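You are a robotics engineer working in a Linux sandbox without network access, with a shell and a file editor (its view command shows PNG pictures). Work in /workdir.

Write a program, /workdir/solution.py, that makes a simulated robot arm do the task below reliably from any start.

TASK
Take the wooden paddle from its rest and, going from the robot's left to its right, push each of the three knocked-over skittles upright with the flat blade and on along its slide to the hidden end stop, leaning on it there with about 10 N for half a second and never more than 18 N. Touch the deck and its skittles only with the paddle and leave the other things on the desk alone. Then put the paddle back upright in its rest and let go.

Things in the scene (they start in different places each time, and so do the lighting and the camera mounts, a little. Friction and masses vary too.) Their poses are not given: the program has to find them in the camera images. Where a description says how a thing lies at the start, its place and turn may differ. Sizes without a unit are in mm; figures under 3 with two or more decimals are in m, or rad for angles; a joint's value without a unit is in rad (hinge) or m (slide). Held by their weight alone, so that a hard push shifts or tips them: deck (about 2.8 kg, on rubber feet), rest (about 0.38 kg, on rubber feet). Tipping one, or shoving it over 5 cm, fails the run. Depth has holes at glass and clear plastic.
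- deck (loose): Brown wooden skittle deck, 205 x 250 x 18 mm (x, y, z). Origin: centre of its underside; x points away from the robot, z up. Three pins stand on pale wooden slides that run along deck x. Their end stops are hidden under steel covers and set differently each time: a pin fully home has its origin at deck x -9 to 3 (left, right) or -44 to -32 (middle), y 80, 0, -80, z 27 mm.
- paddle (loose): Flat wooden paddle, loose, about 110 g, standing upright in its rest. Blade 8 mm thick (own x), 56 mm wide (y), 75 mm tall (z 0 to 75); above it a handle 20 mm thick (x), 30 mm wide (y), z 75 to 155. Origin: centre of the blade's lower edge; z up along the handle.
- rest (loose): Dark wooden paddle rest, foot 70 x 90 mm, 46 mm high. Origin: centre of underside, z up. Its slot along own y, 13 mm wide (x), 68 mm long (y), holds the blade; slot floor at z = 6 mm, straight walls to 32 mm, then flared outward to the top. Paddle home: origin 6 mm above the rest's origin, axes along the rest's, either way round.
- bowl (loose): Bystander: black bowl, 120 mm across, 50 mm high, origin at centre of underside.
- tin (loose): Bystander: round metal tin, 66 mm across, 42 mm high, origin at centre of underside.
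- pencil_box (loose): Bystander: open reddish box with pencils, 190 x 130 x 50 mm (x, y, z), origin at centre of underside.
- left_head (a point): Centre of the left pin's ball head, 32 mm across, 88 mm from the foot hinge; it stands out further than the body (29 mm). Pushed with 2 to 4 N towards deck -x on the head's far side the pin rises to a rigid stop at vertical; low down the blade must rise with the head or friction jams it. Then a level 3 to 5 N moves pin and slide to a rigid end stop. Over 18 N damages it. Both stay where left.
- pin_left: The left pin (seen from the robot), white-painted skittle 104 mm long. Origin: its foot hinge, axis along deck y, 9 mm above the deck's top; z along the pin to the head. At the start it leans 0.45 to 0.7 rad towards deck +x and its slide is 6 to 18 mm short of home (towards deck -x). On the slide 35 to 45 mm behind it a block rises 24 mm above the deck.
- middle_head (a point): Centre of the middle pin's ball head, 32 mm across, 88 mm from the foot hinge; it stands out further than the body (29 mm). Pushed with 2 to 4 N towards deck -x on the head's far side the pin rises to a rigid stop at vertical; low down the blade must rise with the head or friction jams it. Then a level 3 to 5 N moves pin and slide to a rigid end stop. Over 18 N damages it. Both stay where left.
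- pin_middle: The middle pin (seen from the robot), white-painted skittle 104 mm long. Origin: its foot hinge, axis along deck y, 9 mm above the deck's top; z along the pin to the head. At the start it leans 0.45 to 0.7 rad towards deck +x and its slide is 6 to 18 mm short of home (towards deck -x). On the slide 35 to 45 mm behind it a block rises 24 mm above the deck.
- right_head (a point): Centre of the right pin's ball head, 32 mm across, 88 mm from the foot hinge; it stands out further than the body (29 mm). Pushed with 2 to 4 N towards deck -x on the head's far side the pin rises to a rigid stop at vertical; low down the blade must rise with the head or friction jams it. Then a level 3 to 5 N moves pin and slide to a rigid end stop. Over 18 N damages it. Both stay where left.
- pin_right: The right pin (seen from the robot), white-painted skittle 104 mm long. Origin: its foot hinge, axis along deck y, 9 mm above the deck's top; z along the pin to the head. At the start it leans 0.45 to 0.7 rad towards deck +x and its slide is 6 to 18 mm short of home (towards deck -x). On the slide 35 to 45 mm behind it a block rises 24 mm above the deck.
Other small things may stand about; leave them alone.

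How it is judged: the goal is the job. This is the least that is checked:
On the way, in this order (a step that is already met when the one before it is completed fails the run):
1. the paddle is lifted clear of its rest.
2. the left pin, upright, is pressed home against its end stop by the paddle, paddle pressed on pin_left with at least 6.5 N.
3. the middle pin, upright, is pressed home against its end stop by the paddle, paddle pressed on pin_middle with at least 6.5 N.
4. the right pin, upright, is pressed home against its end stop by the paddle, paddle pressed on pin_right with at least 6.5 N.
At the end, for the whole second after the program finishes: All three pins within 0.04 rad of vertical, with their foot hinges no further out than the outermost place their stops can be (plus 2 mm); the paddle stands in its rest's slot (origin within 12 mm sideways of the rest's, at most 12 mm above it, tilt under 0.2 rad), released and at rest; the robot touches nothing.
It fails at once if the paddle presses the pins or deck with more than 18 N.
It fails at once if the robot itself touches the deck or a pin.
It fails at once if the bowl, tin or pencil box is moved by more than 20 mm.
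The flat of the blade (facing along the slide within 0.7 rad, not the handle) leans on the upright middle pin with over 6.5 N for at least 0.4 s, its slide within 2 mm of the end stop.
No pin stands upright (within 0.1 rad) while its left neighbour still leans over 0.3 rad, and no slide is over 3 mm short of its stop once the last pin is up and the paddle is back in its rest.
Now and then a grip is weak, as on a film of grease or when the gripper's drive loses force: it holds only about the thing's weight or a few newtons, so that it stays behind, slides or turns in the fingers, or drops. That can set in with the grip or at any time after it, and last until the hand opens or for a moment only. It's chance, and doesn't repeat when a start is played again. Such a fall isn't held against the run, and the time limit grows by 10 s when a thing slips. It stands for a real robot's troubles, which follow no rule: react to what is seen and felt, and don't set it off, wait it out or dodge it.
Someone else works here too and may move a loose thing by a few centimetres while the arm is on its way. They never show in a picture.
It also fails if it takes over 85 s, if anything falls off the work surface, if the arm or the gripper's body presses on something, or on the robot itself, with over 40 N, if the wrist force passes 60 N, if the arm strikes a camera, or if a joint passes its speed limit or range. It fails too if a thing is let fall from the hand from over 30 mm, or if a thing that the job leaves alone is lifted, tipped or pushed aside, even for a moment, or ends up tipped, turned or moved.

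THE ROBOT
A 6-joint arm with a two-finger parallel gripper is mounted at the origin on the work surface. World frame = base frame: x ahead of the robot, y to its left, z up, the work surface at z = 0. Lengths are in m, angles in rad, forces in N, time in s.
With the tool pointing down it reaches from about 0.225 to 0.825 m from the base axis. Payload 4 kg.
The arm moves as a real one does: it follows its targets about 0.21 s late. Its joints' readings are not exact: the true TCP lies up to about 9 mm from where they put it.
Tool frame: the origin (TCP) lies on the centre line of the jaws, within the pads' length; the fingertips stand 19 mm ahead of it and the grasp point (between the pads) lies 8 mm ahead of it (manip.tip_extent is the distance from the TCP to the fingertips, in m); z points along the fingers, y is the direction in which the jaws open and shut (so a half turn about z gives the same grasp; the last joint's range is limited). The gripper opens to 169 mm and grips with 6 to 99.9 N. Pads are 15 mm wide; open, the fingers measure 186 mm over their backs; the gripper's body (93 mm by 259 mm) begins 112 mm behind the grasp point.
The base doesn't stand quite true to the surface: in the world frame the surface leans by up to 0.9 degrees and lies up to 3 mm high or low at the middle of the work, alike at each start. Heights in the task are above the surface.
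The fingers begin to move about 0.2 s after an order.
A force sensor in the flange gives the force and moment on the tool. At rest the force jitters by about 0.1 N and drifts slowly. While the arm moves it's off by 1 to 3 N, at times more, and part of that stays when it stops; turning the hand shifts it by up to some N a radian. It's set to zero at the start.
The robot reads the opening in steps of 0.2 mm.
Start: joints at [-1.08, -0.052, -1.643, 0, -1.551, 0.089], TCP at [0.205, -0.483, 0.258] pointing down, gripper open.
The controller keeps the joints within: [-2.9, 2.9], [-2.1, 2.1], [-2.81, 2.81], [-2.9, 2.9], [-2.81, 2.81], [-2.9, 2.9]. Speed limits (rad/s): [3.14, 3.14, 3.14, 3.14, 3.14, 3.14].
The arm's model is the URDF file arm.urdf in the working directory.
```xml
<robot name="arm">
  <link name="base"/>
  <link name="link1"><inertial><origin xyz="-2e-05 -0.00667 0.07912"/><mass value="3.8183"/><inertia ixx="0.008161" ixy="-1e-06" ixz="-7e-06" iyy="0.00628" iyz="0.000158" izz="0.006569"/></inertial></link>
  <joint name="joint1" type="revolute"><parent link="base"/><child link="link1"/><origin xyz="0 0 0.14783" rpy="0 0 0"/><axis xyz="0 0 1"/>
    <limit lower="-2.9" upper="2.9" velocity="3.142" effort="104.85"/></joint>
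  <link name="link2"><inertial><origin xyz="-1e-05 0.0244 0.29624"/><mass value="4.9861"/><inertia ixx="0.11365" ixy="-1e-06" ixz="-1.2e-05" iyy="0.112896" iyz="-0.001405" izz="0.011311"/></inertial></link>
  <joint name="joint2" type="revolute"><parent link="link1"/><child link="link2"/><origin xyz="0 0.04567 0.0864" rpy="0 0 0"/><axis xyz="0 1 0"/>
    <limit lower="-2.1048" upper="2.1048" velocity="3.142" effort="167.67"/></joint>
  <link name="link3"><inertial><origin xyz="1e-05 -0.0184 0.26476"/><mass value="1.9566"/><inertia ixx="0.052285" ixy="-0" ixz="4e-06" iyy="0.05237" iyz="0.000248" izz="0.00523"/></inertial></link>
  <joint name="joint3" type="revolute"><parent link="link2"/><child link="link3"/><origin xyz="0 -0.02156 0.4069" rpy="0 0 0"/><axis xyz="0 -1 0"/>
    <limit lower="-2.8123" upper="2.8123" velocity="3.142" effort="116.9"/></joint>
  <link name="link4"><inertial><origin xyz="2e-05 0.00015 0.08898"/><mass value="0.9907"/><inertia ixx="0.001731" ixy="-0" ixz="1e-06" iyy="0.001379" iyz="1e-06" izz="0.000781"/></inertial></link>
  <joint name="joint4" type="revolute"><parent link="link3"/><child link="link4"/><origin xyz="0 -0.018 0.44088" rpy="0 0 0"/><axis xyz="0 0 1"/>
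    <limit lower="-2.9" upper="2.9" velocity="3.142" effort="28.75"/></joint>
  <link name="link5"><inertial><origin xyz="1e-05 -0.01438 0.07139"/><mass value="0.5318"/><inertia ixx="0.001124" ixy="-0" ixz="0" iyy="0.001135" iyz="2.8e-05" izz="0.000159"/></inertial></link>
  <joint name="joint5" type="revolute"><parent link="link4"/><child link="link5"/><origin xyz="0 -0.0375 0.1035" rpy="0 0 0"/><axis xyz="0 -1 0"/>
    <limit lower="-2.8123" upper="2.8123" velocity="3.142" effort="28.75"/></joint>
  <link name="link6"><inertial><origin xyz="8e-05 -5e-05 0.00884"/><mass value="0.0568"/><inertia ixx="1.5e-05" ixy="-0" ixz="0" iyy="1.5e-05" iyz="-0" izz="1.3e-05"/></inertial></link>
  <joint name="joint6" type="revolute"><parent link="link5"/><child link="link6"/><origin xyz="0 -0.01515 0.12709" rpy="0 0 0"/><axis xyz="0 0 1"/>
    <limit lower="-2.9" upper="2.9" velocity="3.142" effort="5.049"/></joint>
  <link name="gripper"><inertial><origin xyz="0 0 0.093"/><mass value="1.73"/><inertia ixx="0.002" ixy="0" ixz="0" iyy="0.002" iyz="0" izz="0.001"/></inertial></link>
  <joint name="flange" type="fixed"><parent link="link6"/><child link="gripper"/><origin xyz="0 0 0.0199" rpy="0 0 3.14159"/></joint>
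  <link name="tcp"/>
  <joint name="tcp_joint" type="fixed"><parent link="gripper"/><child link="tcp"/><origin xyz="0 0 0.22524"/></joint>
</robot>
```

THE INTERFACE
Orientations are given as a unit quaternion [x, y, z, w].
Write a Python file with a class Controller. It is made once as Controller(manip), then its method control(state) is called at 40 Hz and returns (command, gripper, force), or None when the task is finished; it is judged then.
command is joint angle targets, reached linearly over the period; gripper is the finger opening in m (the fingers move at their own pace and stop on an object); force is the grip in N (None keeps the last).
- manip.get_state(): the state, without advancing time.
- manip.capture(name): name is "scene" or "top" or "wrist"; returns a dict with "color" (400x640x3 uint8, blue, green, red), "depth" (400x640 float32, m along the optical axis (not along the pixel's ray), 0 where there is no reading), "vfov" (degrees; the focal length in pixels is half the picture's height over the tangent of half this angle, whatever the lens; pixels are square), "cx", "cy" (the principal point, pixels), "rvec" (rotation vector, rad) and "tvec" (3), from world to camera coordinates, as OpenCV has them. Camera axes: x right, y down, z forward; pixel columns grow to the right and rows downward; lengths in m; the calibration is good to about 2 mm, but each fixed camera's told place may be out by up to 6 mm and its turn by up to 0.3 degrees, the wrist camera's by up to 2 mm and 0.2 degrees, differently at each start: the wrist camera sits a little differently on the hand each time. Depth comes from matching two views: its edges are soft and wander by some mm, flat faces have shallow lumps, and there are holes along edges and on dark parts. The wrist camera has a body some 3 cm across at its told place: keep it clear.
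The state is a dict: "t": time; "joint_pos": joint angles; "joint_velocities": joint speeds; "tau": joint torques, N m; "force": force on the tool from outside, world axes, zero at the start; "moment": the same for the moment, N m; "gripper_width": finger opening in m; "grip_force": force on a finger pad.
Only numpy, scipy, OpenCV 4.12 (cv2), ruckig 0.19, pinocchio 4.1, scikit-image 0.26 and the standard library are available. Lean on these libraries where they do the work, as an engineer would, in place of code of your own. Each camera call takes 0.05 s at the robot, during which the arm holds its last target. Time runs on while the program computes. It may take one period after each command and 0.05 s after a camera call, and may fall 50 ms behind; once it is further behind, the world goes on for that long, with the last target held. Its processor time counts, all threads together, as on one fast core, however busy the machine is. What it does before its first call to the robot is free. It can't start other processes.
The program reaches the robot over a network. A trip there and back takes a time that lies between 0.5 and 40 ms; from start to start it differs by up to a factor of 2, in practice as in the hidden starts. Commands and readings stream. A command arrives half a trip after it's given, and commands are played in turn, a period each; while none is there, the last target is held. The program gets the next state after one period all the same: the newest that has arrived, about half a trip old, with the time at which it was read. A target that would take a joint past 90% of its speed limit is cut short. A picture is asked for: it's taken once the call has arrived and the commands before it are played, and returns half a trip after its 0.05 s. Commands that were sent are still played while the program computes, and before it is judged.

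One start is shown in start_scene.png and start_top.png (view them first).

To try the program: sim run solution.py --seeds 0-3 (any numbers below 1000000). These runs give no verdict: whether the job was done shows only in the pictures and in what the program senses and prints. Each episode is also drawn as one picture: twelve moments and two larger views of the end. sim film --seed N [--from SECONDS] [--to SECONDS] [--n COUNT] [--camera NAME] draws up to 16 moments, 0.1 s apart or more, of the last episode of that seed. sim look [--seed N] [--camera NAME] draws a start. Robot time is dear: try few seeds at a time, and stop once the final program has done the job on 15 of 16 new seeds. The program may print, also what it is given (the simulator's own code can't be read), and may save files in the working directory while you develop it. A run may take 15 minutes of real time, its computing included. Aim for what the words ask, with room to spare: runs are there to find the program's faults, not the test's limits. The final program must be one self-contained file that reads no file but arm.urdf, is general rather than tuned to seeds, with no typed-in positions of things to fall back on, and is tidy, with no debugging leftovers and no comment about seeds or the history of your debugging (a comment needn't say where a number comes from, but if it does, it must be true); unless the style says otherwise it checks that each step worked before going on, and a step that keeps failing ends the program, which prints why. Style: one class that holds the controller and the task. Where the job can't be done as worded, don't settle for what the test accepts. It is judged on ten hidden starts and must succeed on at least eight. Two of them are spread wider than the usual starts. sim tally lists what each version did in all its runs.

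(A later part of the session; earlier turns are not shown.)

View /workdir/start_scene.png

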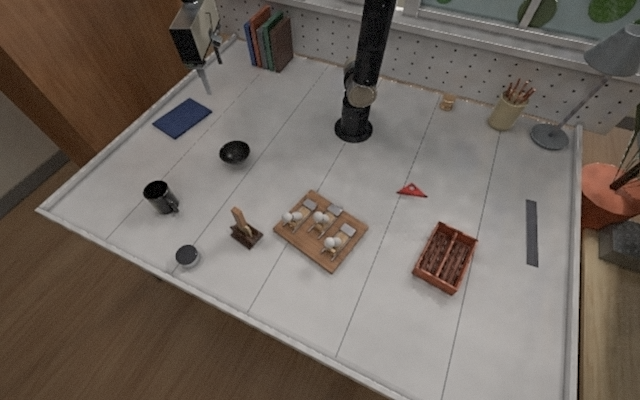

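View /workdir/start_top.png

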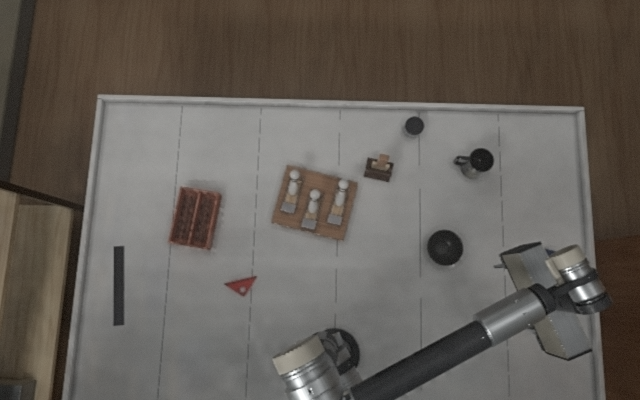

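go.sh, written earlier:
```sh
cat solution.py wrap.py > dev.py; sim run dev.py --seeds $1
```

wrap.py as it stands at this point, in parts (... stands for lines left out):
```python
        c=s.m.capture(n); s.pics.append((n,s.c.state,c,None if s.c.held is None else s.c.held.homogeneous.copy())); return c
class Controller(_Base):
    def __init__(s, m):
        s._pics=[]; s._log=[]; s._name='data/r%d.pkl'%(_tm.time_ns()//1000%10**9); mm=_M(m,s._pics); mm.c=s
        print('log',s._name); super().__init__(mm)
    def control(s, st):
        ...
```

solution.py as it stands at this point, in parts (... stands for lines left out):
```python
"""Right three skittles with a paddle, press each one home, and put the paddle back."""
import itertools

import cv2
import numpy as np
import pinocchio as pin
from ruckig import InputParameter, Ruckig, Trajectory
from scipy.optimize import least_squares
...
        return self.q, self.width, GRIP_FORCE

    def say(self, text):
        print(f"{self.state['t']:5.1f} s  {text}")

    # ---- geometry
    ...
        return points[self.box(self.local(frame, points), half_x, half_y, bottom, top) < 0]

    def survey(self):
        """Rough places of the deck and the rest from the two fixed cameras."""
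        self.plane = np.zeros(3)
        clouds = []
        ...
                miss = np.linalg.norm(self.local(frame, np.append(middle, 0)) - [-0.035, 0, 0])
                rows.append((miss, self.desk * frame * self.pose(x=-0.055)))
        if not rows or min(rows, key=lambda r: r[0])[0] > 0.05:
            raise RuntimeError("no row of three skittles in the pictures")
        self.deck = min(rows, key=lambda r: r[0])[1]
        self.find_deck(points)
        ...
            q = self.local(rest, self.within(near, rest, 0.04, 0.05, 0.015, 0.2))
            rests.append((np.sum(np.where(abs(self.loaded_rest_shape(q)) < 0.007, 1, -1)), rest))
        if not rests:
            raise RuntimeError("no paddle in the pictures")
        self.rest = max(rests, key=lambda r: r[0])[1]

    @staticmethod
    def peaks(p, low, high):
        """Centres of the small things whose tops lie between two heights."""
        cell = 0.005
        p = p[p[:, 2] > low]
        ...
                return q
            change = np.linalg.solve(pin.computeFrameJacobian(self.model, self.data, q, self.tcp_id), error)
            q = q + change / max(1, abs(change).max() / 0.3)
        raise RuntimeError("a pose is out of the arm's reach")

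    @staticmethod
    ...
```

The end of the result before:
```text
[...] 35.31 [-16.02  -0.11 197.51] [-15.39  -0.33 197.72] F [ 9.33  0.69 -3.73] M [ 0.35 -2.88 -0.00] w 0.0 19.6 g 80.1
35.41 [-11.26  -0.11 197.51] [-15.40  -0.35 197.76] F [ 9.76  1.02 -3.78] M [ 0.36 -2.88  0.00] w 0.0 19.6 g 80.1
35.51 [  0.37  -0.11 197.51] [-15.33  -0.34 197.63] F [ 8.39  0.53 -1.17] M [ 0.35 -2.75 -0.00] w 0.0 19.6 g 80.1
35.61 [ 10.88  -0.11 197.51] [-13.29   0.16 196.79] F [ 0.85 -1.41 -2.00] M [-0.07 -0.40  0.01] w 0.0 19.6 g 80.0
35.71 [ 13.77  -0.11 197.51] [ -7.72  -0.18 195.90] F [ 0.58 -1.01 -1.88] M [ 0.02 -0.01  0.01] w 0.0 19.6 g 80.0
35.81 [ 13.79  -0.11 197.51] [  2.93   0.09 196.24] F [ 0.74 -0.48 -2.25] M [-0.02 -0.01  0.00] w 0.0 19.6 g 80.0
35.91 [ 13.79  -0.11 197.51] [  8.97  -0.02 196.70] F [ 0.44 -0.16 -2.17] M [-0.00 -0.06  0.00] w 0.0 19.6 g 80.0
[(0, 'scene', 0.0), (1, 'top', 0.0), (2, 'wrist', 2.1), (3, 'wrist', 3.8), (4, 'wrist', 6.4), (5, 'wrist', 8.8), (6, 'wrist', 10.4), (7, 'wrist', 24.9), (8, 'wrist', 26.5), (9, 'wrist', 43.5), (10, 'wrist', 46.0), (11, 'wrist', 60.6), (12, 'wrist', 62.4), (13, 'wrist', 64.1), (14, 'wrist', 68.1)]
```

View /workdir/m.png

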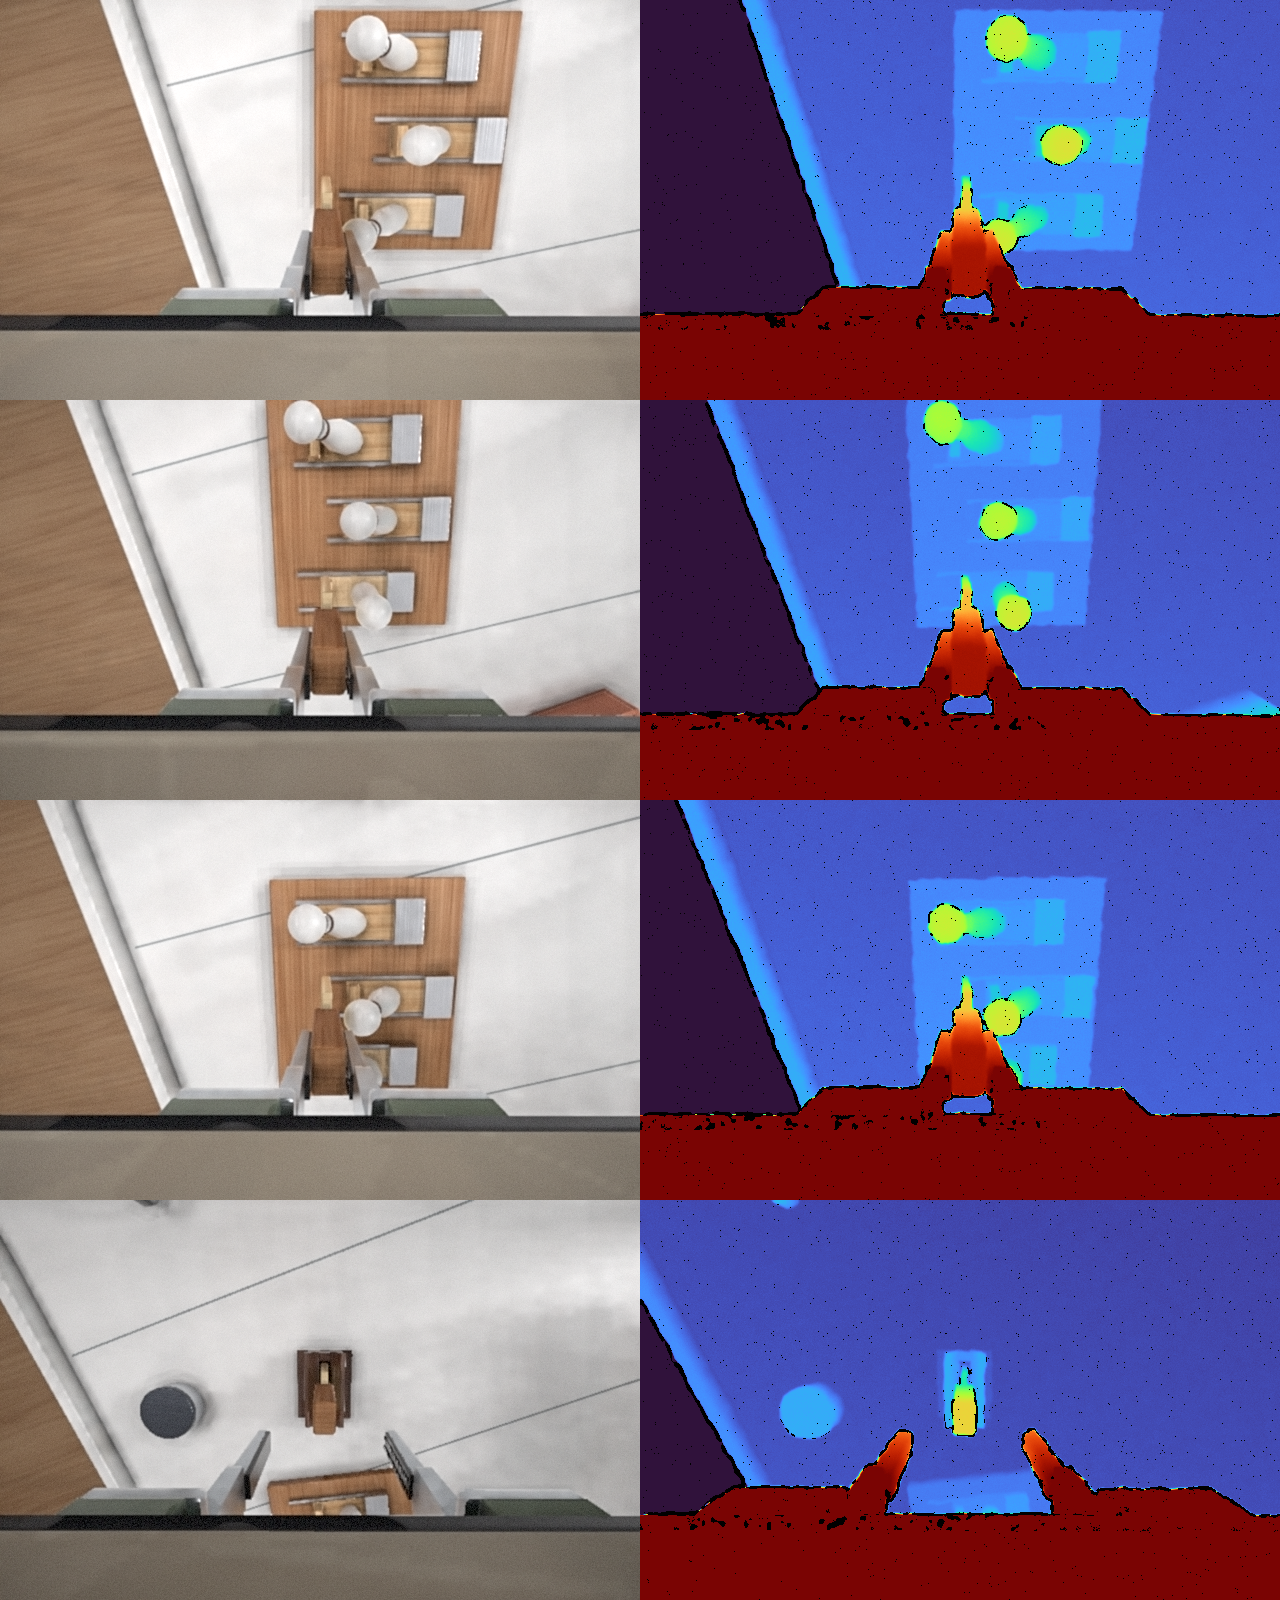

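```bash
cd /workdir; cat > solution.py <<'E'
"""Right three skittles with a paddle, press each one home, and put the paddle back.

Poses are pinocchio SE3s in the world frame; lengths are in m. Every action is a generator that
yields once per control period. A step that fails raises RuntimeError and is tried again; a slip
of the paddle raises InterruptedError.
"""
import itertools

import cv2
import numpy as np
import pinocchio as pin
from ruckig import InputParameter, Ruckig, Trajectory
from scipy.optimize import least_squares

DT = 0.025
TRIES = 3                   # failures in a row that end the program
MAX_SLIPS = 6
X, Y, Z, ROLL, PITCH, YAW = range(6)

# The robot
JOINT_LIMITS = np.array([2.9, 2.1, 2.81, 2.9, 2.81, 2.9]) - 0.03
WRIST_BEND = (0.2, 2.1)     # joint 5: clear of the singularity, and the hand clear of the forearm
FLANGE_TO_TCP = 0.22524
GRIP_FORCE = 80.0
WIDE, NARROW = 0.12, 0.046  # finger openings

# The deck, in its own frame
DECK_HALF = (0.1025, 0.125)
DECK_TOP = 0.018
HINGE_Z = 0.027
PIN_LENGTH = 0.088
HEAD_RADIUS = 0.016
LANES = {"left": 0.08, "middle": 0.0, "right": -0.08}
STOPS = {"left": (-0.009, 0.003), "middle": (-0.044, -0.032), "right": (-0.009, 0.003)}
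BARE_X = 0.09               # the deck's top is bare here, beyond the middle slide

# The paddle and its rest
PADDLE_LENGTH = 0.155
SLOT_FLOOR = 0.006
GRIP_Z = 0.118              # the TCP's place along the paddle
CONTACT_Z = 0.03            # where a leaning head meets the blade
TOUCH = HEAD_RADIUS + 0.004  # from a head's centre to the blade's mid-plane when they touch
STAND_OFF = 0.028           # gap between blade and head before and after a push
CARRY_Z = 0.18              # height of the blade's edge on long moves
SWING_Z = 0.32              # height of the TCP when the hand is turned a long way

# Pressing
PRESS_FORCE = 10.0
PRESS_TIME = 0.6
PRESS_GAIN = 0.0013         # m/s for each newton that is missing
PUSH_SPEED = 0.035


class Controller:
    def __init__(self, manip):
        self.manip = manip
        self.model = pin.buildModelFromUrdf("arm.urdf")
        self.data = self.model.createData()
        self.tcp_id = self.model.getFrameId("tcp")
        self.state = manip.get_state()
        self.q = self.last_q = np.array(self.state["joint_pos"])
        self.width = self.state["gripper_width"]
        self.grasp = self.pose(z=GRIP_Z, roll=np.pi, yaw=-np.pi / 2)  # the TCP in the paddle's frame
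        self.shot = None                # the latest picture
        self.plane = np.zeros(3)        # the desk as z = ax + by + c
        self.desk = self.deck = self.rest = None
        self.heads = {}                 # centres of the heads in the deck's frame
        self.held = None                # the paddle in the TCP's frame, while it is in the hand
        self.poor_grip = False          # the paddle has to be gripped anew before it is used
        self.dropped_at = None          # where the paddle was last known, while it lies about
        self.todo = list(LANES)
        self.finished = False
        self.steps = self.task()

    def control(self, state):
        self.state = state
        previous = self.q
        trouble = self.grip_trouble()
        try:
            if trouble:
                self.steps.throw(InterruptedError(trouble))
            else:
                next(self.steps)
        except StopIteration:
            return None
        self.last_q = previous
        return self.q, self.width, GRIP_FORCE

    def grip_trouble(self):
        """Watch the fingers; a loss or a weakening of the grip is reported once."""
        if self.held is None:
            return None
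        if self.state["gripper_width"] < 0.012:
            self.dropped_at = self.fk(self.state["joint_pos"]) * self.held
            self.held = None
            return "the paddle has left the fingers"
        if not self.poor_grip and self.state["grip_force"] < GRIP_FORCE / 2:
            self.poor_grip = True
            return f"the grip has fallen to {self.state['grip_force']:.0f} N"
        return None

    def say(self, text):
        print(f"{self.state['t']:5.1f} s  {text}")

    # ------------------------------------------------------------------ the task

    def task(self):
        failures = slips = 0
        while not self.finished:
            try:
                yield from self.brake()
                yield from self.next_step()
                failures = 0
            except InterruptedError as slip:
                slips += 1
                self.say(f"slip: {slip}")
                if slips > MAX_SLIPS:
                    return self.say("giving up: the paddle keeps slipping")
            except RuntimeError as error:
                failures += 1
                self.say(f"failed: {error}")
                if failures == TRIES:
                    return self.say(f"giving up after {TRIES} tries: {error}")
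        return self.say("done: all three skittles are home and the paddle stands in its rest")

    def next_step(self):
        if self.rest is None:
            self.survey()
        elif self.dropped_at is not None:
            yield from self.fetch_fallen_paddle()
        elif self.held is None:
            yield from self.visit_rest()
        elif not self.todo:
            yield from self.put_back()
        elif self.poor_grip:
            yield from self.renew_grip()
        elif not self.heads:
            yield from self.approach_deck()
        else:
            yield from self.right_pin(self.todo[0])

    def visit_rest(self):
        """Look at the paddle in its rest; take it, unless the job is done and it stands upright."""
        self.width = WIDE
        hover = self.rest * self.pose(z=0.09) * self.grasp
        if self.gap(self.fk(self.q), hover)[1] > 0.15:
            yield from self.rise(hover.translation[2])
            yield from self.swing(self.nearest_joints(hover, self.q))
        yield from self.move(hover)
        paddle = yield from self.look_at_standing_paddle()
        if not self.todo and abs(paddle[0]) < 0.012:
            self.finished = True
            return
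        for _ in range(TRIES):
            spot = self.rest * self.pose(y=paddle[1], z=SLOT_FLOOR)
            if self.fk(self.q).translation[2] > (spot * self.grasp).translation[2] + 0.03:
                yield from self.move(spot * self.pose(z=0.07) * self.grasp)
            yield from self.move(spot * self.grasp, 0.15)
            paddle = yield from self.look_at_standing_paddle()
            shift, turn = self.gap(spot, self.rest * self.pose(y=paddle[1], z=SLOT_FLOOR))
            if shift < 0.003 and turn < 0.05:
                break
        else:
            raise RuntimeError("the paddle does not stay between the fingers")
        yield from self.grip(self.grasp.inverse())
        yield from self.carry(spot * self.pose(z=0.045), 0.08)
        yield from self.look()
        self.heads = {}
        self.say("the paddle is lifted from its rest")

    def look_at_standing_paddle(self):
        points = yield from self.look()
        self.find_rest(points, self.loaded_rest_shape)
        paddle = self.find_standing_paddle(points)
        if paddle is None:
            self.dropped_at = self.rest
            raise RuntimeError("the paddle is not in its slot")
        return paddle

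    def approach_deck(self):
        yield from self.lift(CARRY_Z)
        yield from self.carry(self.deck * self.pose(-0.025, 0.09, CARRY_Z))
        points = yield from self.look()
        self.find_deck(points)
        self.heads = {name: self.find_head(points, name) for name in LANES}

    def right_pin(self, name):
        for _ in range(TRIES):
            yield from self.stand_off(name)
            before = self.deck
            points = yield from self.look()
            self.find_deck(points)
            shift, turn = self.gap(before, self.deck)
            if shift < 0.008 and turn < 0.05:
                break
            self.say(f"the deck has moved by {shift * 1e3:.0f} mm")
        else:
            raise RuntimeError("the deck keeps moving")
        self.heads[name] = self.find_head(points, name)
        try:
            force = yield from self.push(name)
        except RuntimeError:
            yield from self.back_off()
            raise
        yield from self.back_off()
        points = yield from self.look()
        self.find_deck(points)
        head = self.heads[name] = self.find_head(points, name)
        if head[2] < HINGE_Z + PIN_LENGTH - 0.003 or head[0] > STOPS[name][1] + 0.003:
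            raise RuntimeError(f"the {name} skittle is not upright at its stop")
        self.say(f"the {name} skittle is home at x = {head[0] * 1e3:.1f} mm, pressed with {force:.1f} N")
        self.todo.remove(name)

    def stand_off(self, name):
        """Bring the blade behind a head, passing behind the other heads on the way."""
        head = self.heads[name]
        yield from self.pass_behind(head[0] + TOUCH + STAND_OFF, LANES[name], head[2] - CONTACT_Z)

    def pass_behind(self, x, y, z):
        now = self.blade_in(self.deck)
        if now[2] > 0.14:
            route = [(x, y, 0.145), (x, y, z)]
        else:
            passed = [self.heads[name][0] for name, lane in LANES.items()
                      if min(y, now[1]) - 0.055 < lane < max(y, now[1]) + 0.055]
            clear = max(passed, default=0.0) + TOUCH + STAND_OFF
            level = max(z, 0.06)
            route = [(now[0], now[1], level)] if now[2] < 0.055 else []
            if clear > now[0] + 0.006:
                route.append((clear, now[1], level))
            if clear > x + 0.006:
                route.append((clear, y, level))
            route.append((x, y, z))
        for point in route:
            yield from self.carry(self.deck * self.pose(*point), 0.2)

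    def push(self, name):
        """Raise a pin, slide it home and lean on it; returns the mean force of the press."""
        head, (inner, outer) = self.heads[name], STOPS[name]
        lean = np.arccos(min((head[2] - HINGE_Z) / PIN_LENGTH, 1.0))
        hinge = head[0] - PIN_LENGTH * np.sin(lean)

        def path(x):
            """The TCP and the height of contact with the head at x; the head rolls on the rising blade."""
            angle = np.arcsin(np.clip((x - hinge) / PIN_LENGTH, 0.0, np.sin(lean)))
            height = HINGE_Z + PIN_LENGTH * np.cos(angle)
            edge = height - CONTACT_Z + HEAD_RADIUS * (lean - angle)
            return self.deck * self.pose(x + TOUCH, head[1], edge) * self.held.inverse(), height

        zero_force, zero_moment = yield from self.tare()
        x = self.blade_in(self.deck)[0] - TOUCH
        yield from self.move(path(x)[0], 0.05)
        speed, touched, press = 0.0, False, []
        for _ in self.wait(14.0):
            hand, height = path(x)
            self.q = self.ik(hand, self.q)
            yield
            # The moment at the flange, over its lever, is far steadier than the force reading.
            lever = self.local(self.deck, hand * np.array([0, 0, -FLANGE_TO_TCP]))[2] - height
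            force = (zero_moment - self.state["moment"]) @ self.deck.rotation[:, 1] / lever
            reached = self.blade_in(self.deck, self.state["joint_pos"])[0] - TOUCH
            if force > 14 or np.linalg.norm(self.state["force"] - zero_force) > 16:
                raise RuntimeError(f"too much force on the {name} skittle")
            if not touched:
                touched = force > 1.3
                if reached < head[0] - 0.012 or (touched and reached > head[0] + 0.007):
                    raise RuntimeError(f"the {name} head is not where it was seen")
            if reached < inner - 0.012:
                raise RuntimeError(f"no end stop felt under the {name} skittle")
            press = press + [force] if abs(force - PRESS_FORCE) < 1.0 else []
            if len(press) * DT >= PRESS_TIME:
                return np.mean(press)
            wanted = PRESS_GAIN * (PRESS_FORCE + 0.2 - force)
            if force < 6.5:
                wanted = max(wanted, min(PUSH_SPEED, 4 * (x - outer - 0.002)))
            speed = min(wanted, speed + 0.15 * DT)
            x -= speed * DT
        raise RuntimeError(f"the force on the {name} skittle does not settle")

    def back_off(self):
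        x, y, z = self.blade_in(self.deck)
        yield from self.carry(self.deck * self.pose(x + STAND_OFF + 0.004, y, z), 0.12)

    def put_back(self):
        home = self.rest * self.pose(z=SLOT_FLOOR)
        if np.linalg.norm(self.blade_in(self.rest)[:2]) > 0.03:
            yield from self.lift(CARRY_Z)
            yield from self.carry(self.rest * self.pose(y=0.04, z=CARRY_Z - 0.03))
            self.find_rest((yield from self.look()), self.rest_shape)
            yield from self.carry(self.rest * self.pose(z=0.12))
        else:
            yield from self.look()
            if self.blade_in(self.rest)[2] < 0.03:
                yield from self.set_down(home)
                return (yield from self.let_go())
        yield from self.slot_in(0.0)

    def slot_in(self, turn):
        """From above the rest, line the blade up with the slot, lower it in and let go."""
        for _ in range(TRIES):
            yield from self.carry(self.rest * self.pose(z=0.065, yaw=turn), 0.15)
            self.find_rest((yield from self.look()), self.rest_shape)
            if np.linalg.norm(self.blade_in(self.rest)[:2]) < 0.006:
                break
        else:
            raise RuntimeError("the blade does not line up with the slot")
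        yield from self.carry(self.rest * self.pose(z=0.05, yaw=turn), 0.1)
        yield from self.set_down(self.rest * self.pose(z=SLOT_FLOOR, yaw=turn))
        yield from self.let_go()

    def set_down(self, spot):
        """Lower the paddle until its edge is felt to stand on the spot."""
        zero, _ = yield from self.tare()
        start = self.fk(self.q)
        for height, speed, limit in ((0.003, 0.035, 6.0), (-0.002, 0.008, 3.5)):
            if (yield from self.carry(spot * self.pose(z=height), speed,
                                      lambda: self.state["force"][2] - zero[2] > limit)):
                self.q = np.array(self.state["joint_pos"])
                break
        yield from self.settle()
        if self.blade_in(spot)[2] > 0.008:
            yield from self.move(start, 0.08)
            raise RuntimeError("the blade met something on the way down")

    def let_go(self):
        yield from self.open_hand(0.08)
        yield from self.move(self.fk(self.q) * self.pose(z=-0.085), 0.2)
        self.say("the paddle is put in its rest")

    def grip(self, held):
        self.width = 0.0
        firm = 0
        for _ in self.wait(1.4):
            yield
            firm = firm + 1 if self.state["grip_force"] > 0.8 * GRIP_FORCE else 0
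            if firm * DT > 0.25:
                break
        self.held, self.poor_grip = held, False
        yield

    def open_hand(self, width):
        self.held, self.width = None, width
        for _ in self.wait(1.5):
            yield
            if abs(self.state["gripper_width"] - width) < 0.003:
                return
        raise RuntimeError("the fingers do not open")

    # ------------------------------------------------------------------ after a slip

    def renew_grip(self):
        """Stand the paddle on the deck, or else in its rest, and take hold of it afresh."""
        yield from self.wait(0.2)
        points = yield from self.look()
        blade = self.blade_in(self.deck)
        if not self.heads or blade[2] > 0.14 or self.gap(self.held, self.grasp.inverse())[1] > 0.6:
            return (yield from self.put_back())
        self.find_deck(points)
        blade = self.blade_in(self.deck)
        yield from self.carry(self.deck * self.pose(blade[0] + 0.008, blade[1], max(blade[2], 0.06)), 0.06)
        yield from self.pass_behind(BARE_X, 0.0, 0.06)
        self.find_deck((yield from self.look()))
        spot = self.deck * self.pose(BARE_X, 0.0, DECK_TOP)
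        yield from self.carry(spot * self.pose(z=0.02), 0.08)
        yield from self.set_down(spot)
        yield from self.open_hand(NARROW)
        yield from self.move(spot * self.grasp, 0.08)
        yield from self.settle()
        yield from self.grip(self.grasp.inverse())
        yield from self.lift(0.06)
        yield from self.look()
        self.say("the paddle is gripped anew")

    def fetch_fallen_paddle(self):
        """Pick the paddle up with the hand slanted, and turn it upright into its rest."""
        self.held, self.width = None, WIDE
        yield from self.rise(0.24)
        for dx, dy in ((0.0, 0.04), (-0.05, -0.1), (-0.05, 0.18)):
            view = self.desk * self.pose(*self.local(self.desk, self.dropped_at.translation)[:2] + [dx, dy])
            view.translation[:2] *= min(1.0, 0.76 / np.linalg.norm(view.translation[:2]))
            yield from self.swing(self.nearest_joints(view * self.pose(z=0.16) * self.grasp, self.q))
            points = yield from self.look()
            if self.find_standing_paddle(points) is not None:
                self.dropped_at = None
                return
            paddle = self.find_fallen_paddle(points)
            if paddle is not None:
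                break
        else:
            raise RuntimeError("the fallen paddle is not to be seen")
        grasp, above, turn, over_rest = self.plan_pick(paddle, points)
        hand = paddle * grasp
        self.width = NARROW
        yield from self.swing(above)
        yield from self.move(hand * self.pose(z=-0.07), 0.3)
        points = yield from self.look()
        seen = self.find_fallen_paddle(points)
        if seen is not None:
            if self.gap(seen * self.pose(z=GRIP_Z), paddle * self.pose(z=GRIP_Z))[0] > 0.015:
                raise RuntimeError("the fallen paddle has moved")
            hand.translation += seen * grasp.translation * 0 + self.handle_shift(paddle, seen)
        zero, _ = yield from self.tare()
        yield from self.move(hand * self.pose(z=-0.03), 0.1)
        if (yield from self.move(hand, 0.04, lambda: np.linalg.norm(self.state["force"] - zero) > 7)):
            yield from self.move(hand * self.pose(z=-0.07), 0.1)
            raise RuntimeError("the fingers met something beside the fallen paddle")
        yield from self.settle()
        yield from self.grip(grasp.inverse())
        self.poor_grip = True
        self.say("the fallen paddle is picked up")
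        yield from self.move(self.pose(z=0.04) * hand, 0.08)
        yield from self.rise(SWING_Z)
        yield from self.swing(over_rest)
        self.find_rest((yield from self.look()), self.rest_shape)
        yield from self.slot_in(turn)
        self.dropped_at = None

    @staticmethod
    def handle_shift(old, new):
        handle = np.array([0, 0, GRIP_Z])
        return new * handle - old * handle

    def plan_pick(self, paddle, points):
        """A grasp on the handle that clears its surroundings and lets the arm stand the paddle up.

        Returns the grasp, the joints above it, the paddle's turn in the rest and the joints above that.
        """
        others = points[abs(self.paddle_shape(self.local(paddle, points))) > 0.005]
        others = others[self.local(self.desk, others)[:, 2] > 0.005]
        others = self.thin(others, 12000)
        options = []
        for side, slant, along in itertools.product(range(4), np.radians([0, 20, 35, 45, 55, 65]),
                                                    (0.125, 0.14, 0.105)):
            grasp = (self.pose(z=along, yaw=side * np.pi / 2) * self.pose(roll=np.pi) * self.pose(pitch=-slant)
                     * self.pose(z=-0.017 if slant > 0.5 else 0.0))
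            hand = paddle * grasp
            tilt = np.arccos(-hand.rotation[2, 2])
            if tilt > 1.0:
                continue
            room = self.hand_shape(self.local(hand, others)).min(initial=1.0)
            if room > 0.003:
                options.append((max(tilt, slant) + 0.1 * slant - 60 * min(room, 0.012), grasp))
        for _, grasp in sorted(options, key=lambda option: option[0]):
            for turn in (0.0, np.pi):
                try:
                    hand = paddle * grasp
                    above = self.way_in([hand * self.pose(z=-0.07), hand], self.q)
                    over_rest = self.way_in([self.rest * self.pose(z=SLOT_FLOOR, yaw=turn) * grasp], above)
                    return grasp, above, turn, over_rest
                except RuntimeError:
                    continue
        raise RuntimeError("there is no safe way to pick the fallen paddle up")

    def way_in(self, poses, q):
        """Joints high above the first pose from which the arm can go straight through all the poses."""
        top = self.pose(z=SWING_Z - poses[0].translation[2]) * poses[0]
        first = joints = self.nearest_joints(top, q)
        if min(self.fk(q + s * (first - q)).translation[2] for s in np.linspace(0.2, 0.8, 7)) < SWING_Z - 0.06:
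            raise RuntimeError("the swing dips too low")
        for start, goal in zip([top] + poses, poses):
            for s in np.linspace(0.2, 1, 5):
                joints = self.ik(pin.SE3.Interpolate(start, goal, s), joints)
                if not WRIST_BEND[0] < abs(joints[4]) < WRIST_BEND[1]:
                    raise RuntimeError("the wrist is too straight or too bent")
        return first

    # ------------------------------------------------------------------ shapes, as signed distances

    @staticmethod
    def box(p, half_x, half_y, bottom, top):
        return np.maximum(np.maximum(abs(p[..., 0]) - half_x, abs(p[..., 1]) - half_y),
                          np.maximum(bottom - p[..., 2], p[..., 2] - top))

    def paddle_shape(self, p):
        return np.minimum(self.box(p, 0.004, 0.028, 0.0, 0.075), self.box(p, 0.010, 0.015, 0.075, PADDLE_LENGTH))

    def deck_shape(self, p):
        """The deck's board on the desk."""
        return np.minimum(p[..., 2], self.box(p, *DECK_HALF, -1.0, DECK_TOP))

    def rest_shape(self, p):
        """The rest on the desk."""
        flare = (p[..., 2] - 0.032 - np.maximum(abs(p[..., 0]) - 0.0065, 0.0)) * 0.8
        body = np.maximum(self.box(p, 0.0235, 0.045, -1.0, 0.046), flare)
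        body = np.maximum(body, -self.box(p, 0.0065, 0.034, SLOT_FLOOR, 1.0))
        return np.minimum(np.minimum(body, self.box(p, 0.035, 0.045, -1.0, SLOT_FLOOR)), p[..., 2])

    def loaded_rest_shape(self, p):
        return np.minimum(self.rest_shape(p), self.paddle_shape(p - np.float32([0, 0, SLOT_FLOOR])))

    @staticmethod
    def head_shape(p):
        return np.linalg.norm(p, axis=-1) - HEAD_RADIUS

    def hand_shape(self, p):
        """The narrowly opened hand with the space it closes on, and its camera, in the TCP's frame."""
        return np.minimum.reduce([self.box(p, 0.0075, NARROW / 2 + 0.009, -0.11, self.manip.tip_extent),
                                  self.box(p, 0.016, NARROW / 2 + 0.02, -0.11, -0.035),
                                  self.box(p, 0.03, NARROW / 2 + 0.07, -0.11, -0.09),
                                  self.box(p, 0.052, 0.135, -0.35, -0.1),
                                  self.box(p, 0.105, 0.03, -0.24, -0.18)])

    # ------------------------------------------------------------------ vision

    def cloud(self, camera):
        """World points from a new picture, without the smeared ones along depth edges."""
        shot = self.shot = dict(self.manip.capture(camera))
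        depth = shot["depth"]
        shot["focal"] = depth.shape[0] / 2 / np.tan(np.radians(shot["vfov"]) / 2)
        shot["world"] = pin.SE3(pin.exp3(np.ravel(shot["rvec"]).astype(float)), np.ravel(shot["tvec"]).astype(float))
        kernel = np.ones((3, 3), np.uint8)
        step = cv2.dilate(depth, kernel) - cv2.erode(np.where(depth > 0, depth, np.float32(9)), kernel)
        v, u = np.nonzero((depth > 0) & (step < 0.035 * depth))
        rays = np.stack([(u - shot["cx"]) / shot["focal"], (v - shot["cy"]) / shot["focal"], np.ones(len(u))], 1)
        points = self.local(shot["world"], rays * depth[v, u, None])
        self.find_desk(points)
        return points

    def look(self):
        """Settle and take a wrist picture. Checks the held paddle, and returns the points of all else."""
        yield from self.settle()
        points = self.cloud("wrist")
        p = self.local(self.fk(self.state["joint_pos"]), points)
        half = self.state["gripper_width"] / 2
        finger = (abs(p[:, 0]) < 0.016) & (abs(abs(p[:, 1]) - half - 0.011) < 0.013) & (p[:, 2] < 0.026)
        finger |= (abs(p[:, 1]) > half) & (p[:, 2] < -0.035)
        keep = ~finger & (p[:, 2] > -0.08) & (np.linalg.norm(p[:, :2], axis=1) < 0.35)
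        points, p = points[keep], p[keep]
        if self.held is None:
            return points
        self.find_held_paddle(p[(abs(p[:, 1]) < half - 0.001) & (np.linalg.norm(p, axis=1) < 0.1)])
        return points[self.paddle_shape(self.local(self.held, p)) > 0.006]

    def find_desk(self, points):
        p = self.thin(points, 12000)
        p = p[(abs(p[:, 2]) < 0.03) & (p[:, 0] > 0.1) & (np.hypot(p[:, 0], p[:, 1]) < 0.9)]
        if len(p) < 300:
            raise RuntimeError("the desk is not in view")
        rows = np.c_[p[:, :2], np.ones(len(p))]
        plane = self.plane + [0, 0, np.percentile(p[:, 2] - rows @ self.plane, 30)]
        for band in (0.008, 0.005, 0.003, 0.003):
            flat = abs(p[:, 2] - rows @ plane) < band
            plane = np.linalg.lstsq(rows[flat], p[flat, 2], rcond=None)[0]
        self.plane = plane
        self.desk = self.pose(z=plane[2], roll=plane[1], pitch=-plane[0])

    def survey(self):
        """Rough places of the deck and the rest from the two fixed cameras."""
        clouds = []
        for camera in ("scene", "top"):
            points = self.cloud(camera)
            clouds.append(self.local(self.desk, points))
        p = np.vstack(clouds)
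        radius = np.hypot(p[:, 0], p[:, 1])
        p = p[(p[:, 0] > 0.15) & (radius > 0.22) & (radius < 0.9) & (p[:, 2] > -0.01) & (p[:, 2] < 0.2)]
        points = self.local(self.desk.inverse(), p)

        rows = []
        for left, middle, right in itertools.permutations(self.peaks(p, 0.085, 0.14), 3):
            across = left - right
            if across[1] > 0 and abs(np.linalg.norm(across) - 0.163) < 0.025:
                row = self.pose(*(left + right) / 2, yaw=np.arctan2(-across[0], across[1]))
                rows.append((np.linalg.norm(self.local(row, np.append(middle, 0)) - [-0.035, 0, 0]), row))
        miss, row = min(rows, key=lambda option: option[0], default=(np.inf, None))
        if miss > 0.06:
            raise RuntimeError("no row of three skittles in the pictures")
        self.deck = self.desk * row * self.pose(x=-0.055)
        self.find_deck(points)

        rests = []
        for top in self.peaks(p, 0.135, 0.18):
            start = self.desk * self.pose(*top)
            near = self.thin(self.within(points, start, 0.06, 0.06, -0.01, 0.2), 600)
            frames = [start * self.pose(yaw=turn) for turn in np.arange(-8, 8) * np.pi / 16]
            rest = self.search(self.loaded_rest_shape, near, frames, (0.018, 0.018, 0), 0.006)
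            rest = self.fit(self.loaded_rest_shape, near, rest, (X, Y, YAW), (0.004,))
            raised = self.local(rest, self.within(near, rest, 0.04, 0.05, 0.015, 0.2))
            rests.append((np.sum(np.where(abs(self.loaded_rest_shape(raised)) < 0.007, 1, -1)), rest))
        if not rests:
            raise RuntimeError("no paddle in the pictures")
        self.rest = max(rests, key=lambda option: option[0])[1]

    @staticmethod
    def blobs(p):
        """Split points into groups that are separate when seen from above."""
        index = np.clip((p[:, :2] + 1) / 0.005, 0, 399).astype(int)
        grid = np.zeros((400, 400), np.uint8)
        grid[index[:, 0], index[:, 1]] = 1
        count, labels = cv2.connectedComponents(cv2.dilate(grid, np.ones((2, 2), np.uint8)))
        labels = labels[index[:, 0], index[:, 1]]
        return [p[labels == label] for label in range(1, count)]

    def peaks(self, p, low, high):
        """Centres of the small things whose tops lie between two heights."""
        return [np.median(blob[:, :2], 0) for blob in self.blobs(p[p[:, 2] > low])
                if len(blob) >= 8 and np.percentile(blob[:, 2], 90) < high and blob[:, :2].std(0).max() < 0.022]

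    def find_deck(self, points):
        deck = self.on_desk(self.deck)
        near = self.thin(self.within(points, deck, 0.19, 0.21, -0.01, 0.024), 500)
        frames = [deck * self.pose(yaw=turn) for turn in (0, -0.1, 0.1, -0.2, 0.2)]
        deck = self.search(self.deck_shape, near, frames, (0.06, 0.06, 0), 0.012)
        near = self.within(points, deck, 0.13, 0.15, -0.01, 0.024)
        rim = near[self.box(self.local(deck, near), 0.075, 0.1, -1, 1) > 0]
        deck = self.fit(self.deck_shape, self.thin(rim, 3000), deck, (X, Y, YAW))
        if len(self.within(near, deck, *DECK_HALF, 0.012, 0.024)) < 500:
            raise RuntimeError("the deck is not in view")
        self.deck = deck

    def find_head(self, points, name):
        lane = self.deck * self.pose(0.015, LANES[name])
        p = self.local(self.deck, self.within(points, lane, 0.09, 0.022, 0.08, 0.137))
        if len(p) < 60:
            raise RuntimeError(f"the {name} head is not in view")
        top = np.median(p[p[:, 2] > np.percentile(p[:, 2], 95) - 0.004], 0)
        cap = self.thin(p[np.linalg.norm(p - top, axis=1) < 0.017], 500)
        head = self.fit(self.head_shape, cap, self.pose(*top - [0, 0, HEAD_RADIUS - 0.002]), (X, Y, Z), (0.001,))
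        return head.translation.copy()

    def find_rest(self, points, shape):
        rest = self.on_desk(self.rest)
        near = self.within(points, rest, 0.1, 0.11, -0.01, 0.17)
        raised = self.local(rest, near)[:, 2] > 0.022
        sample = np.vstack([self.thin(near[raised], 200), self.thin(near[~raised], 100)])
        frames = [rest * self.pose(yaw=turn) for turn in (0, -0.15, 0.15, -0.3, 0.3)]
        rest = self.search(shape, sample, frames, (0.056, 0.056, 0), 0.007)
        near = self.thin(self.within(points, rest, 0.045, 0.055, -0.01, 0.05), 2000)
        rest = self.fit(shape, near, rest, (X, Y, YAW))
        walls = self.local(rest, self.within(near, rest, 0.03, 0.05, 0.025, 0.05))
        if len(walls) < 60 or np.mean(abs(shape(walls)) < 0.003) < 0.6:
            raise RuntimeError("the rest is not in view")
        self.rest = rest

    def find_standing_paddle(self, points):
        """The centre of the handle's top in the rest's frame, or None if the paddle is not in its slot."""
        p = self.local(self.rest, self.within(points, self.rest, 0.045, 0.035, 0.14, 0.2))
        if len(p) < 100:
            return None
        top = p[p[:, 2] > np.percentile(p[:, 2], 90) - 0.004]
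        centre = np.percentile(top, [3, 97], axis=0).mean(0)
        return centre if abs(centre[2] - SLOT_FLOOR - PADDLE_LENGTH) < 0.008 else None

    def find_held_paddle(self, p):
        """Follow the paddle as it slides and turns between the pads; p are the points between them."""
        def shape(q):
            return self.paddle_shape(self.local(self.held, q))

        if len(p) < 50:
            raise RuntimeError("the paddle is not to be seen in the hand")
        p = self.thin(p, 1200)
        change = pin.SE3.Identity()
        if np.mean(abs(shape(p)) < 0.002) < 0.8:
            frames = [self.pose(pitch=turn) for turn in np.arange(-12, 13) * 0.1]
            change = self.search(shape, self.thin(p, 150), frames, (0.03, 0, 0.06), 0.005)
        change = self.fit(shape, p, change, (X, Z, PITCH))
        self.held = change * self.held
        shift, turn = self.gap(change, pin.SE3.Identity())
        if not self.poor_grip and (shift > 0.005 or turn > 0.06):
            self.poor_grip = True
            raise InterruptedError(f"the paddle has slid by {shift * 1e3:.0f} mm and turned by {turn:.2f} rad")

    def find_fallen_paddle(self, points):
        """The pose of a piece of wood shaped like the paddle, apart from the deck and the rest."""
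        seen = self.local(self.shot["world"].inverse(), points)
        u, v = np.rint(seen[:, :2] / seen[:, 2:] * self.shot["focal"] + [self.shot["cx"], self.shot["cy"]]).astype(int).T
        colour = cv2.cvtColor(cv2.blur(self.shot["color"], (3, 3)), cv2.COLOR_BGR2HSV)[v, u]
        wood = points[(colour[:, 1] > 60) & (colour[:, 0] < 35) & (self.local(self.desk, points)[:, 2] > 0.006)]
        wood = wood[self.box(self.local(self.deck, wood), DECK_HALF[0] + 0.006, DECK_HALF[1] + 0.006, -1, 0.03) > 0]
        wood = wood[self.rest_shape(self.local(self.rest, wood)) > 0.004]
        best, best_score = None, 0
        for blob in self.blobs(wood):
            if len(blob) < 250:
                continue
            p = self.thin(blob, 1000)
            axes = np.linalg.eigh(np.cov(p.T))[1]
            middle = pin.SE3(axes * np.linalg.det(axes), p.mean(0))
            frames = [middle * self.pose(roll=turn) * self.pose(yaw=spin) * self.pose(z=-0.07)
                      for turn in np.add.outer((0, np.pi), (-0.25, 0, 0.25)).ravel()
                      for spin in np.arange(6) * np.pi / 6]
            paddle = self.search(self.paddle_shape, self.thin(p, 120), frames, (0.012, 0.018, 0.042), 0.006)
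            paddle = self.fit(self.paddle_shape, p, paddle, range(6))
            p = self.local(paddle, p)
            on = p[abs(self.paddle_shape(p)) < 0.002]
            if len(on) > 0.6 * len(p) and np.ptp(on[:, 2]) > 0.1 and len(on) / len(p) > best_score:
                best, best_score = paddle, len(on) / len(p)
        return best

    def search(self, shape, points, frames, reach, step):
        """The best pose of a shape among some frames, each shifted over a grid."""
        ticks = [np.arange(-round(r / step), round(r / step) + 1) * step for r in reach]
        shifts = np.array(list(itertools.product(*ticks)), np.float32)
        best, best_cost = frames[0], np.inf
        for frame in frames:
            p = self.local(frame, points).astype(np.float32)
            cost = np.minimum(abs(shape(p - shifts[:, None])), step).sum(1)
            if cost.min() < best_cost:
                best, best_cost = frame * self.pose(*shifts[cost.argmin()]), cost.min()
        return best

    def fit(self, shape, points, start, free, scales=(0.004, 0.0012)):
        """Refine the pose of a shape on points, changing only its free coordinates."""
        if len(points) < 20:
            raise RuntimeError("too few points to fit a shape to")
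        p = self.local(start, points)

        def moved(values):
            change = np.zeros(6)
            change[list(free)] = values
            return self.pose(*change * [0.001, 0.001, 0.001, 0.015, 0.015, 0.015])

        values = np.zeros(len(free))
        for scale in scales:
            values = least_squares(lambda v: shape(self.local(moved(v), p)) / scale, values, loss="cauchy",
                                   max_nfev=30, ftol=1e-5).x
        return start * moved(values)

    # ------------------------------------------------------------------ frames

    @staticmethod
    def pose(x=0.0, y=0.0, z=0.0, roll=0.0, pitch=0.0, yaw=0.0):
        return pin.SE3(pin.rpy.rpyToMatrix(float(roll), float(pitch), float(yaw)), np.array([x, y, z], float))

    @staticmethod
    def local(frame, points):
        return (points - frame.translation) @ frame.rotation

    @staticmethod
    def gap(a, b):
        """Distance and angle between two poses."""
        return np.linalg.norm(a.translation - b.translation), np.linalg.norm(pin.log3(a.rotation.T @ b.rotation))

    @staticmethod
    def thin(points, count):
        if len(points) <= count:
            return points
        return points[np.random.default_rng(0).choice(len(points), count, replace=False)]

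    def within(self, points, frame, half_x, half_y, bottom, top):
        return points[self.box(self.local(frame, points), half_x, half_y, bottom, top) < 0]

    def on_desk(self, frame):
        flat = self.desk.inverse() * frame
        return self.desk * self.pose(*flat.translation[:2], yaw=np.arctan2(flat.rotation[1, 0], flat.rotation[0, 0]))

    def blade_in(self, frame, q=None):
        """The middle of the blade's edge in a frame, for the joint targets or for given joints."""
        return self.local(frame, (self.fk(self.q if q is None else q) * self.held).translation)

    # ------------------------------------------------------------------ motion

    def fk(self, q):
        pin.framesForwardKinematics(self.model, self.data, np.asarray(q))
        return self.data.oMf[self.tcp_id].copy()

    def ik(self, goal, q):
        for _ in range(40):
            error = pin.log6(self.fk(q).inverse() * goal).vector
            if np.linalg.norm(error) < 1e-6:
                q = (q + np.pi) % (2 * np.pi) - np.pi
                if np.all(abs(q) < JOINT_LIMITS) and q[2] < 0:
                    return q
                break
            jacobian = pin.computeFrameJacobian(self.model, self.data, q, self.tcp_id)
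            change = np.linalg.solve(jacobian.T @ jacobian + 1e-8 * np.eye(6), jacobian.T @ error)
            q = q + change / max(1.0, abs(change).max() / 0.4)
        raise RuntimeError("a pose is out of the arm's reach")

    def nearest_joints(self, goal, q):
        """Elbow-up joints for a pose, with the wrist bent downwards, as near to q as they can be."""
        bearing = np.arctan2(goal.translation[1], goal.translation[0])
        found = []
        for twist in (0.0, 2.0, -2.0):
            try:
                found.append(self.ik(goal, np.array([bearing, 0.2, -1.4, 0.0, -1.4, twist])))
            except RuntimeError:
                continue
        found = [joints for joints in found if abs(joints[0] - bearing) < 1.2]
        if not found:
            raise RuntimeError("a pose is out of the arm's reach")
        return min(found, key=lambda joints: abs(joints - q).sum())

    @staticmethod
    def profile(length, speed, acceleration):
        """Fractions of a jerk-limited move from rest to rest, one for each period."""
        length = max(length, 1e-5)
        job, trajectory = InputParameter(1), Trajectory(1)
        job.current_position, job.target_position = [0.0], [length]
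        job.max_velocity, job.max_acceleration, job.max_jerk = [speed], [acceleration], [8 * acceleration]
        Ruckig(1).calculate(job, trajectory)
        times = np.linspace(0, trajectory.duration, int(trajectory.duration / DT) + 2)[1:]
        return [trajectory.at_time(t)[0][0] / length for t in times]

    def move(self, goal, speed=0.45, stop=None):
        """Move the TCP in a straight line; returns True if stop() cut the move short."""
        start = self.fk(self.q)
        shift, turn = goal.translation - start.translation, pin.log3(start.rotation.T @ goal.rotation)
        length = max(np.linalg.norm(shift), 0.28 * np.linalg.norm(turn))
        gentle = self.held is not None and self.poor_grip
        route = [self.q]
        for s in self.profile(length, speed, 0.7 if gentle else 1.2):
            route.append(self.ik(pin.SE3(start.rotation @ pin.exp3(s * turn), start.translation + s * shift), route[-1]))
        for q in route[1:]:
            for self.q in np.linspace(self.q, q, int(abs(q - self.q).max() / (2.2 * DT)) + 2)[1:]:
                yield
                if stop and stop():
                    return True
        return False

    def swing(self, goal):
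        """Move in a straight line of the joints."""
        start = self.q
        for s in self.profile(abs(goal - start).max(), 1.6, 3.0):
            self.q = start + s * (goal - start)
            yield

    def carry(self, goal, speed=0.45, stop=None):
        """Move the held paddle to a pose."""
        return (yield from self.move(goal * self.held.inverse(), speed, stop))

    def rise(self, height):
        """Raise the TCP straight up to a height, if it is lower."""
        hand = self.fk(self.q)
        if hand.translation[2] < height:
            yield from self.move(self.pose(z=height - hand.translation[2]) * hand)

    def lift(self, height):
        """Raise the blade's edge straight up to a height above the desk, if it is lower."""
        yield from self.rise(self.fk(self.q).translation[2] + height - self.blade_in(self.desk)[2])

    def brake(self):
        """Run out smoothly if a move was broken off."""
        step = self.q - self.last_q
        speed = self.gap(self.fk(self.q), self.fk(self.last_q))[0] / DT
        for share in np.linspace(1, 0, int(speed / (2.0 * DT)) + 2)[1:-1]:
            self.q = self.q + share * step
            yield

    @staticmethod
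    def wait(seconds):
        for _ in range(round(seconds / DT)):
            yield

    def settle(self):
        """Wait until the arm has caught up with its target."""
        for _ in self.wait(0.8):
            yield
            if abs(self.state["joint_pos"] - self.q).max() < 0.002:
                return

    def tare(self):
        """Mean force and moment with the arm at rest."""
        yield from self.settle()
        readings = []
        for _ in self.wait(0.15):
            yield
            readings.append((self.state["force"], self.state["moment"]))
        return np.mean(readings, 0)
E
sed -i 's/hand.translation += seen \* grasp.translation \* 0 + self.handle_shift(paddle, seen)/hand.translation += self.handle_shift(paddle, seen)/' solution.py
cat > wrap.py <<'E'

import pickle as _pk, time as _tm, traceback as _tb
np.set_printoptions(precision=3, suppress=True, linewidth=160)
_Base = Controller
def _sh(T): return None if T is None else np.r_[T.translation*1e3, pin.rpy.matrixToRpy(T.rotation)]
class _M:
    def __init__(s, m, pics): s.m=m; s.pics=pics; s.tip_extent=m.tip_extent
    def get_state(s): return s.m.get_state()
    def capture(s, n):
        c=s.m.capture(n); k=s.c; s.pics.append((n,k.state,c,{a:None if getattr(k,a) is None else getattr(k,a).homogeneous.copy() for a in('held','deck','rest')})); return c
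class Controller(_Base):
    def __init__(s, m):
        s._pics=[]; s._log=[]; s._name='data/r%d.pkl'%(_tm.time_ns()//1000%10**9); mm=_M(m,s._pics); mm.c=s
        print('log',s._name); super().__init__(mm)
    def survey(s):
        super().survey(); print('deck',_sh(s.deck),'rest',_sh(s.rest))
    def find_held_paddle(s,p):
        old=s.held
        try: super().find_held_paddle(p)
        finally:
            g=s.gap(old,s.held)
            if g[0]>.0025 or g[1]>.02: s.say(f"   held {_sh(s.grasp*s.held)} n={len(p)}")
    def find_fallen_paddle(s,p):
        r=super().find_fallen_paddle(p); s.say(f"   fallen {_sh(r)}"); return r
    def find_standing_paddle(s,p):
        r=super().find_standing_paddle(p)
        if not s.todo or r is None: s.say(f"   standing {None if r is None else r*1e3}")
        return r
    def inject(s,st,r): return r
    def control(s, st):
        try: r=super().control(s.fake(st))
        except Exception: print(_tb.format_exc()); r=None
        s._log.append((st,s.q.copy(),s.width,s.deck.homogeneous.copy() if s.deck is not None else np.eye(4)))
        if r is None or st['t']>84 and not getattr(s,'_saved',0):
            s._saved=1; _pk.dump((s._log,s._pics),open(s._name,'wb'))
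        return r and s.inject(st,r)
    def fake(s,st): return st
E
sh go.sh 0-3
```

```text
seed 0: ran (78.49 s, 0.13 s of it while the program computed)
  peaks (forces smoothed over 0.04 s; joint_speed as a share of its limit): {'wrist_N': 10.38, 'joint_speed': 0.48}
  printed:
    log data/r499902323.pkl
    deck [472.564  39.088   7.58    0.013   0.008  -0.276] rest [ 629.045 -105.385    4.883    0.015    0.002    0.108]
      5.5 s  the paddle is lifted from its rest
     16.6 s  the left skittle is home at x = -6.8 mm, pressed with 9.6 N
     24.4 s  the middle skittle is home at x = -36.2 mm, pressed with 9.7 N
     41.2 s  failed: the force on the right skittle does not settle
     57.2 s  failed: the force on the right skittle does not settle
     57.9 s  the deck has moved by 8 mm
     68.6 s  the right skittle is home at x = 1.8 mm, pressed with 9.6 N
     76.3 s  the paddle is put in its rest
     77.0 s     standing [ -0.216  -1.34  160.78 ]
     77.0 s  done: all three skittles are home and the paddle stands in its rest
seed 1: ran (43.64 s, 0.06 s of it while the program computed)
  peaks (forces smoothed over 0.04 s; joint_speed as a share of its limit): {'wrist_N': 10.28, 'joint_speed': 0.47}
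  printed:
    log data/r499886253.pkl
    deck [589.927 169.308   1.41    0.019  -0.001   0.244] rest [ 475.397 -342.389   -7.522    0.017    0.007   -0.169]
      5.3 s  the paddle is lifted from its rest
     16.9 s  the left skittle is home at x = -2.1 mm, pressed with 9.6 N
     25.1 s  the middle skittle is home at x = -33.1 mm, pressed with 9.6 N
     33.5 s  the right skittle is home at x = -5.0 mm, pressed with 9.6 N
     41.9 s  the paddle is put in its rest
     42.2 s     standing [  1.07   -1.735 160.333]
     42.2 s  done: all three skittles are home and the paddle stands in its rest
seed 2: ran (44.73 s, 0.15 s of it while the program computed)
  peaks (forces smoothed over 0.04 s; joint_speed as a share of its limit): {'wrist_N': 10.46, 'joint_speed': 0.5}; upsets: ['deck was moved 19 mm at 17.6 s']
  printed:
    log data/r499886291.pkl
    deck [580.36   98.597   5.837   0.014   0.004  -0.213] rest [ 541.089 -131.969    2.638    0.013    0.004   -0.226]
      5.7 s  the paddle is lifted from its rest
     16.8 s  the left skittle is home at x = 1.3 mm, pressed with 9.7 N
     18.4 s  the deck has moved by 19 mm
     26.3 s  the middle skittle is home at x = -42.9 mm, pressed with 9.8 N
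     35.2 s  the right skittle is home at x = -5.9 mm, pressed with 9.6 N
     42.9 s  the paddle is put in its rest
     43.3 s     standing [  0.444  -1.534 160.683]
     43.3 s  done: all three skittles are home and the paddle stands in its rest
seed 3: ran (53.71 s)
  peaks (forces smoothed over 0.04 s; joint_speed as a share of its limit): {'wrist_N': 9.35, 'joint_speed': 0.49}; upsets: ['deck was moved 25 mm at 7.5 s']
  printed:
    log data/r499885948.pkl
    deck [510.425 103.149   8.69    0.01    0.001   0.046] rest [ 515.424 -317.074    4.558    0.009    0.004   -0.292]
      5.5 s  the paddle is lifted from its rest
     23.6 s  failed: no end stop felt under the left skittle
     24.7 s  the deck has moved by 14 mm
     38.8 s  failed: no end stop felt under the left skittle
     39.6 s  the deck has moved by 14 mm
     52.4 s  failed: no end stop felt under the left skittle
     52.4 s  giving up after 3 tries: no end stop felt under the left skittle
seed 0 drawn, picture: /workdir/pics/film_14_0.png
seed 1 drawn, picture: /workdir/pics/film_14_1.png
seed 2 drawn, picture: /workdir/pics/film_14_2.png
seed 3 drawn, picture: /workdir/pics/film_14_3.png
4 run
```

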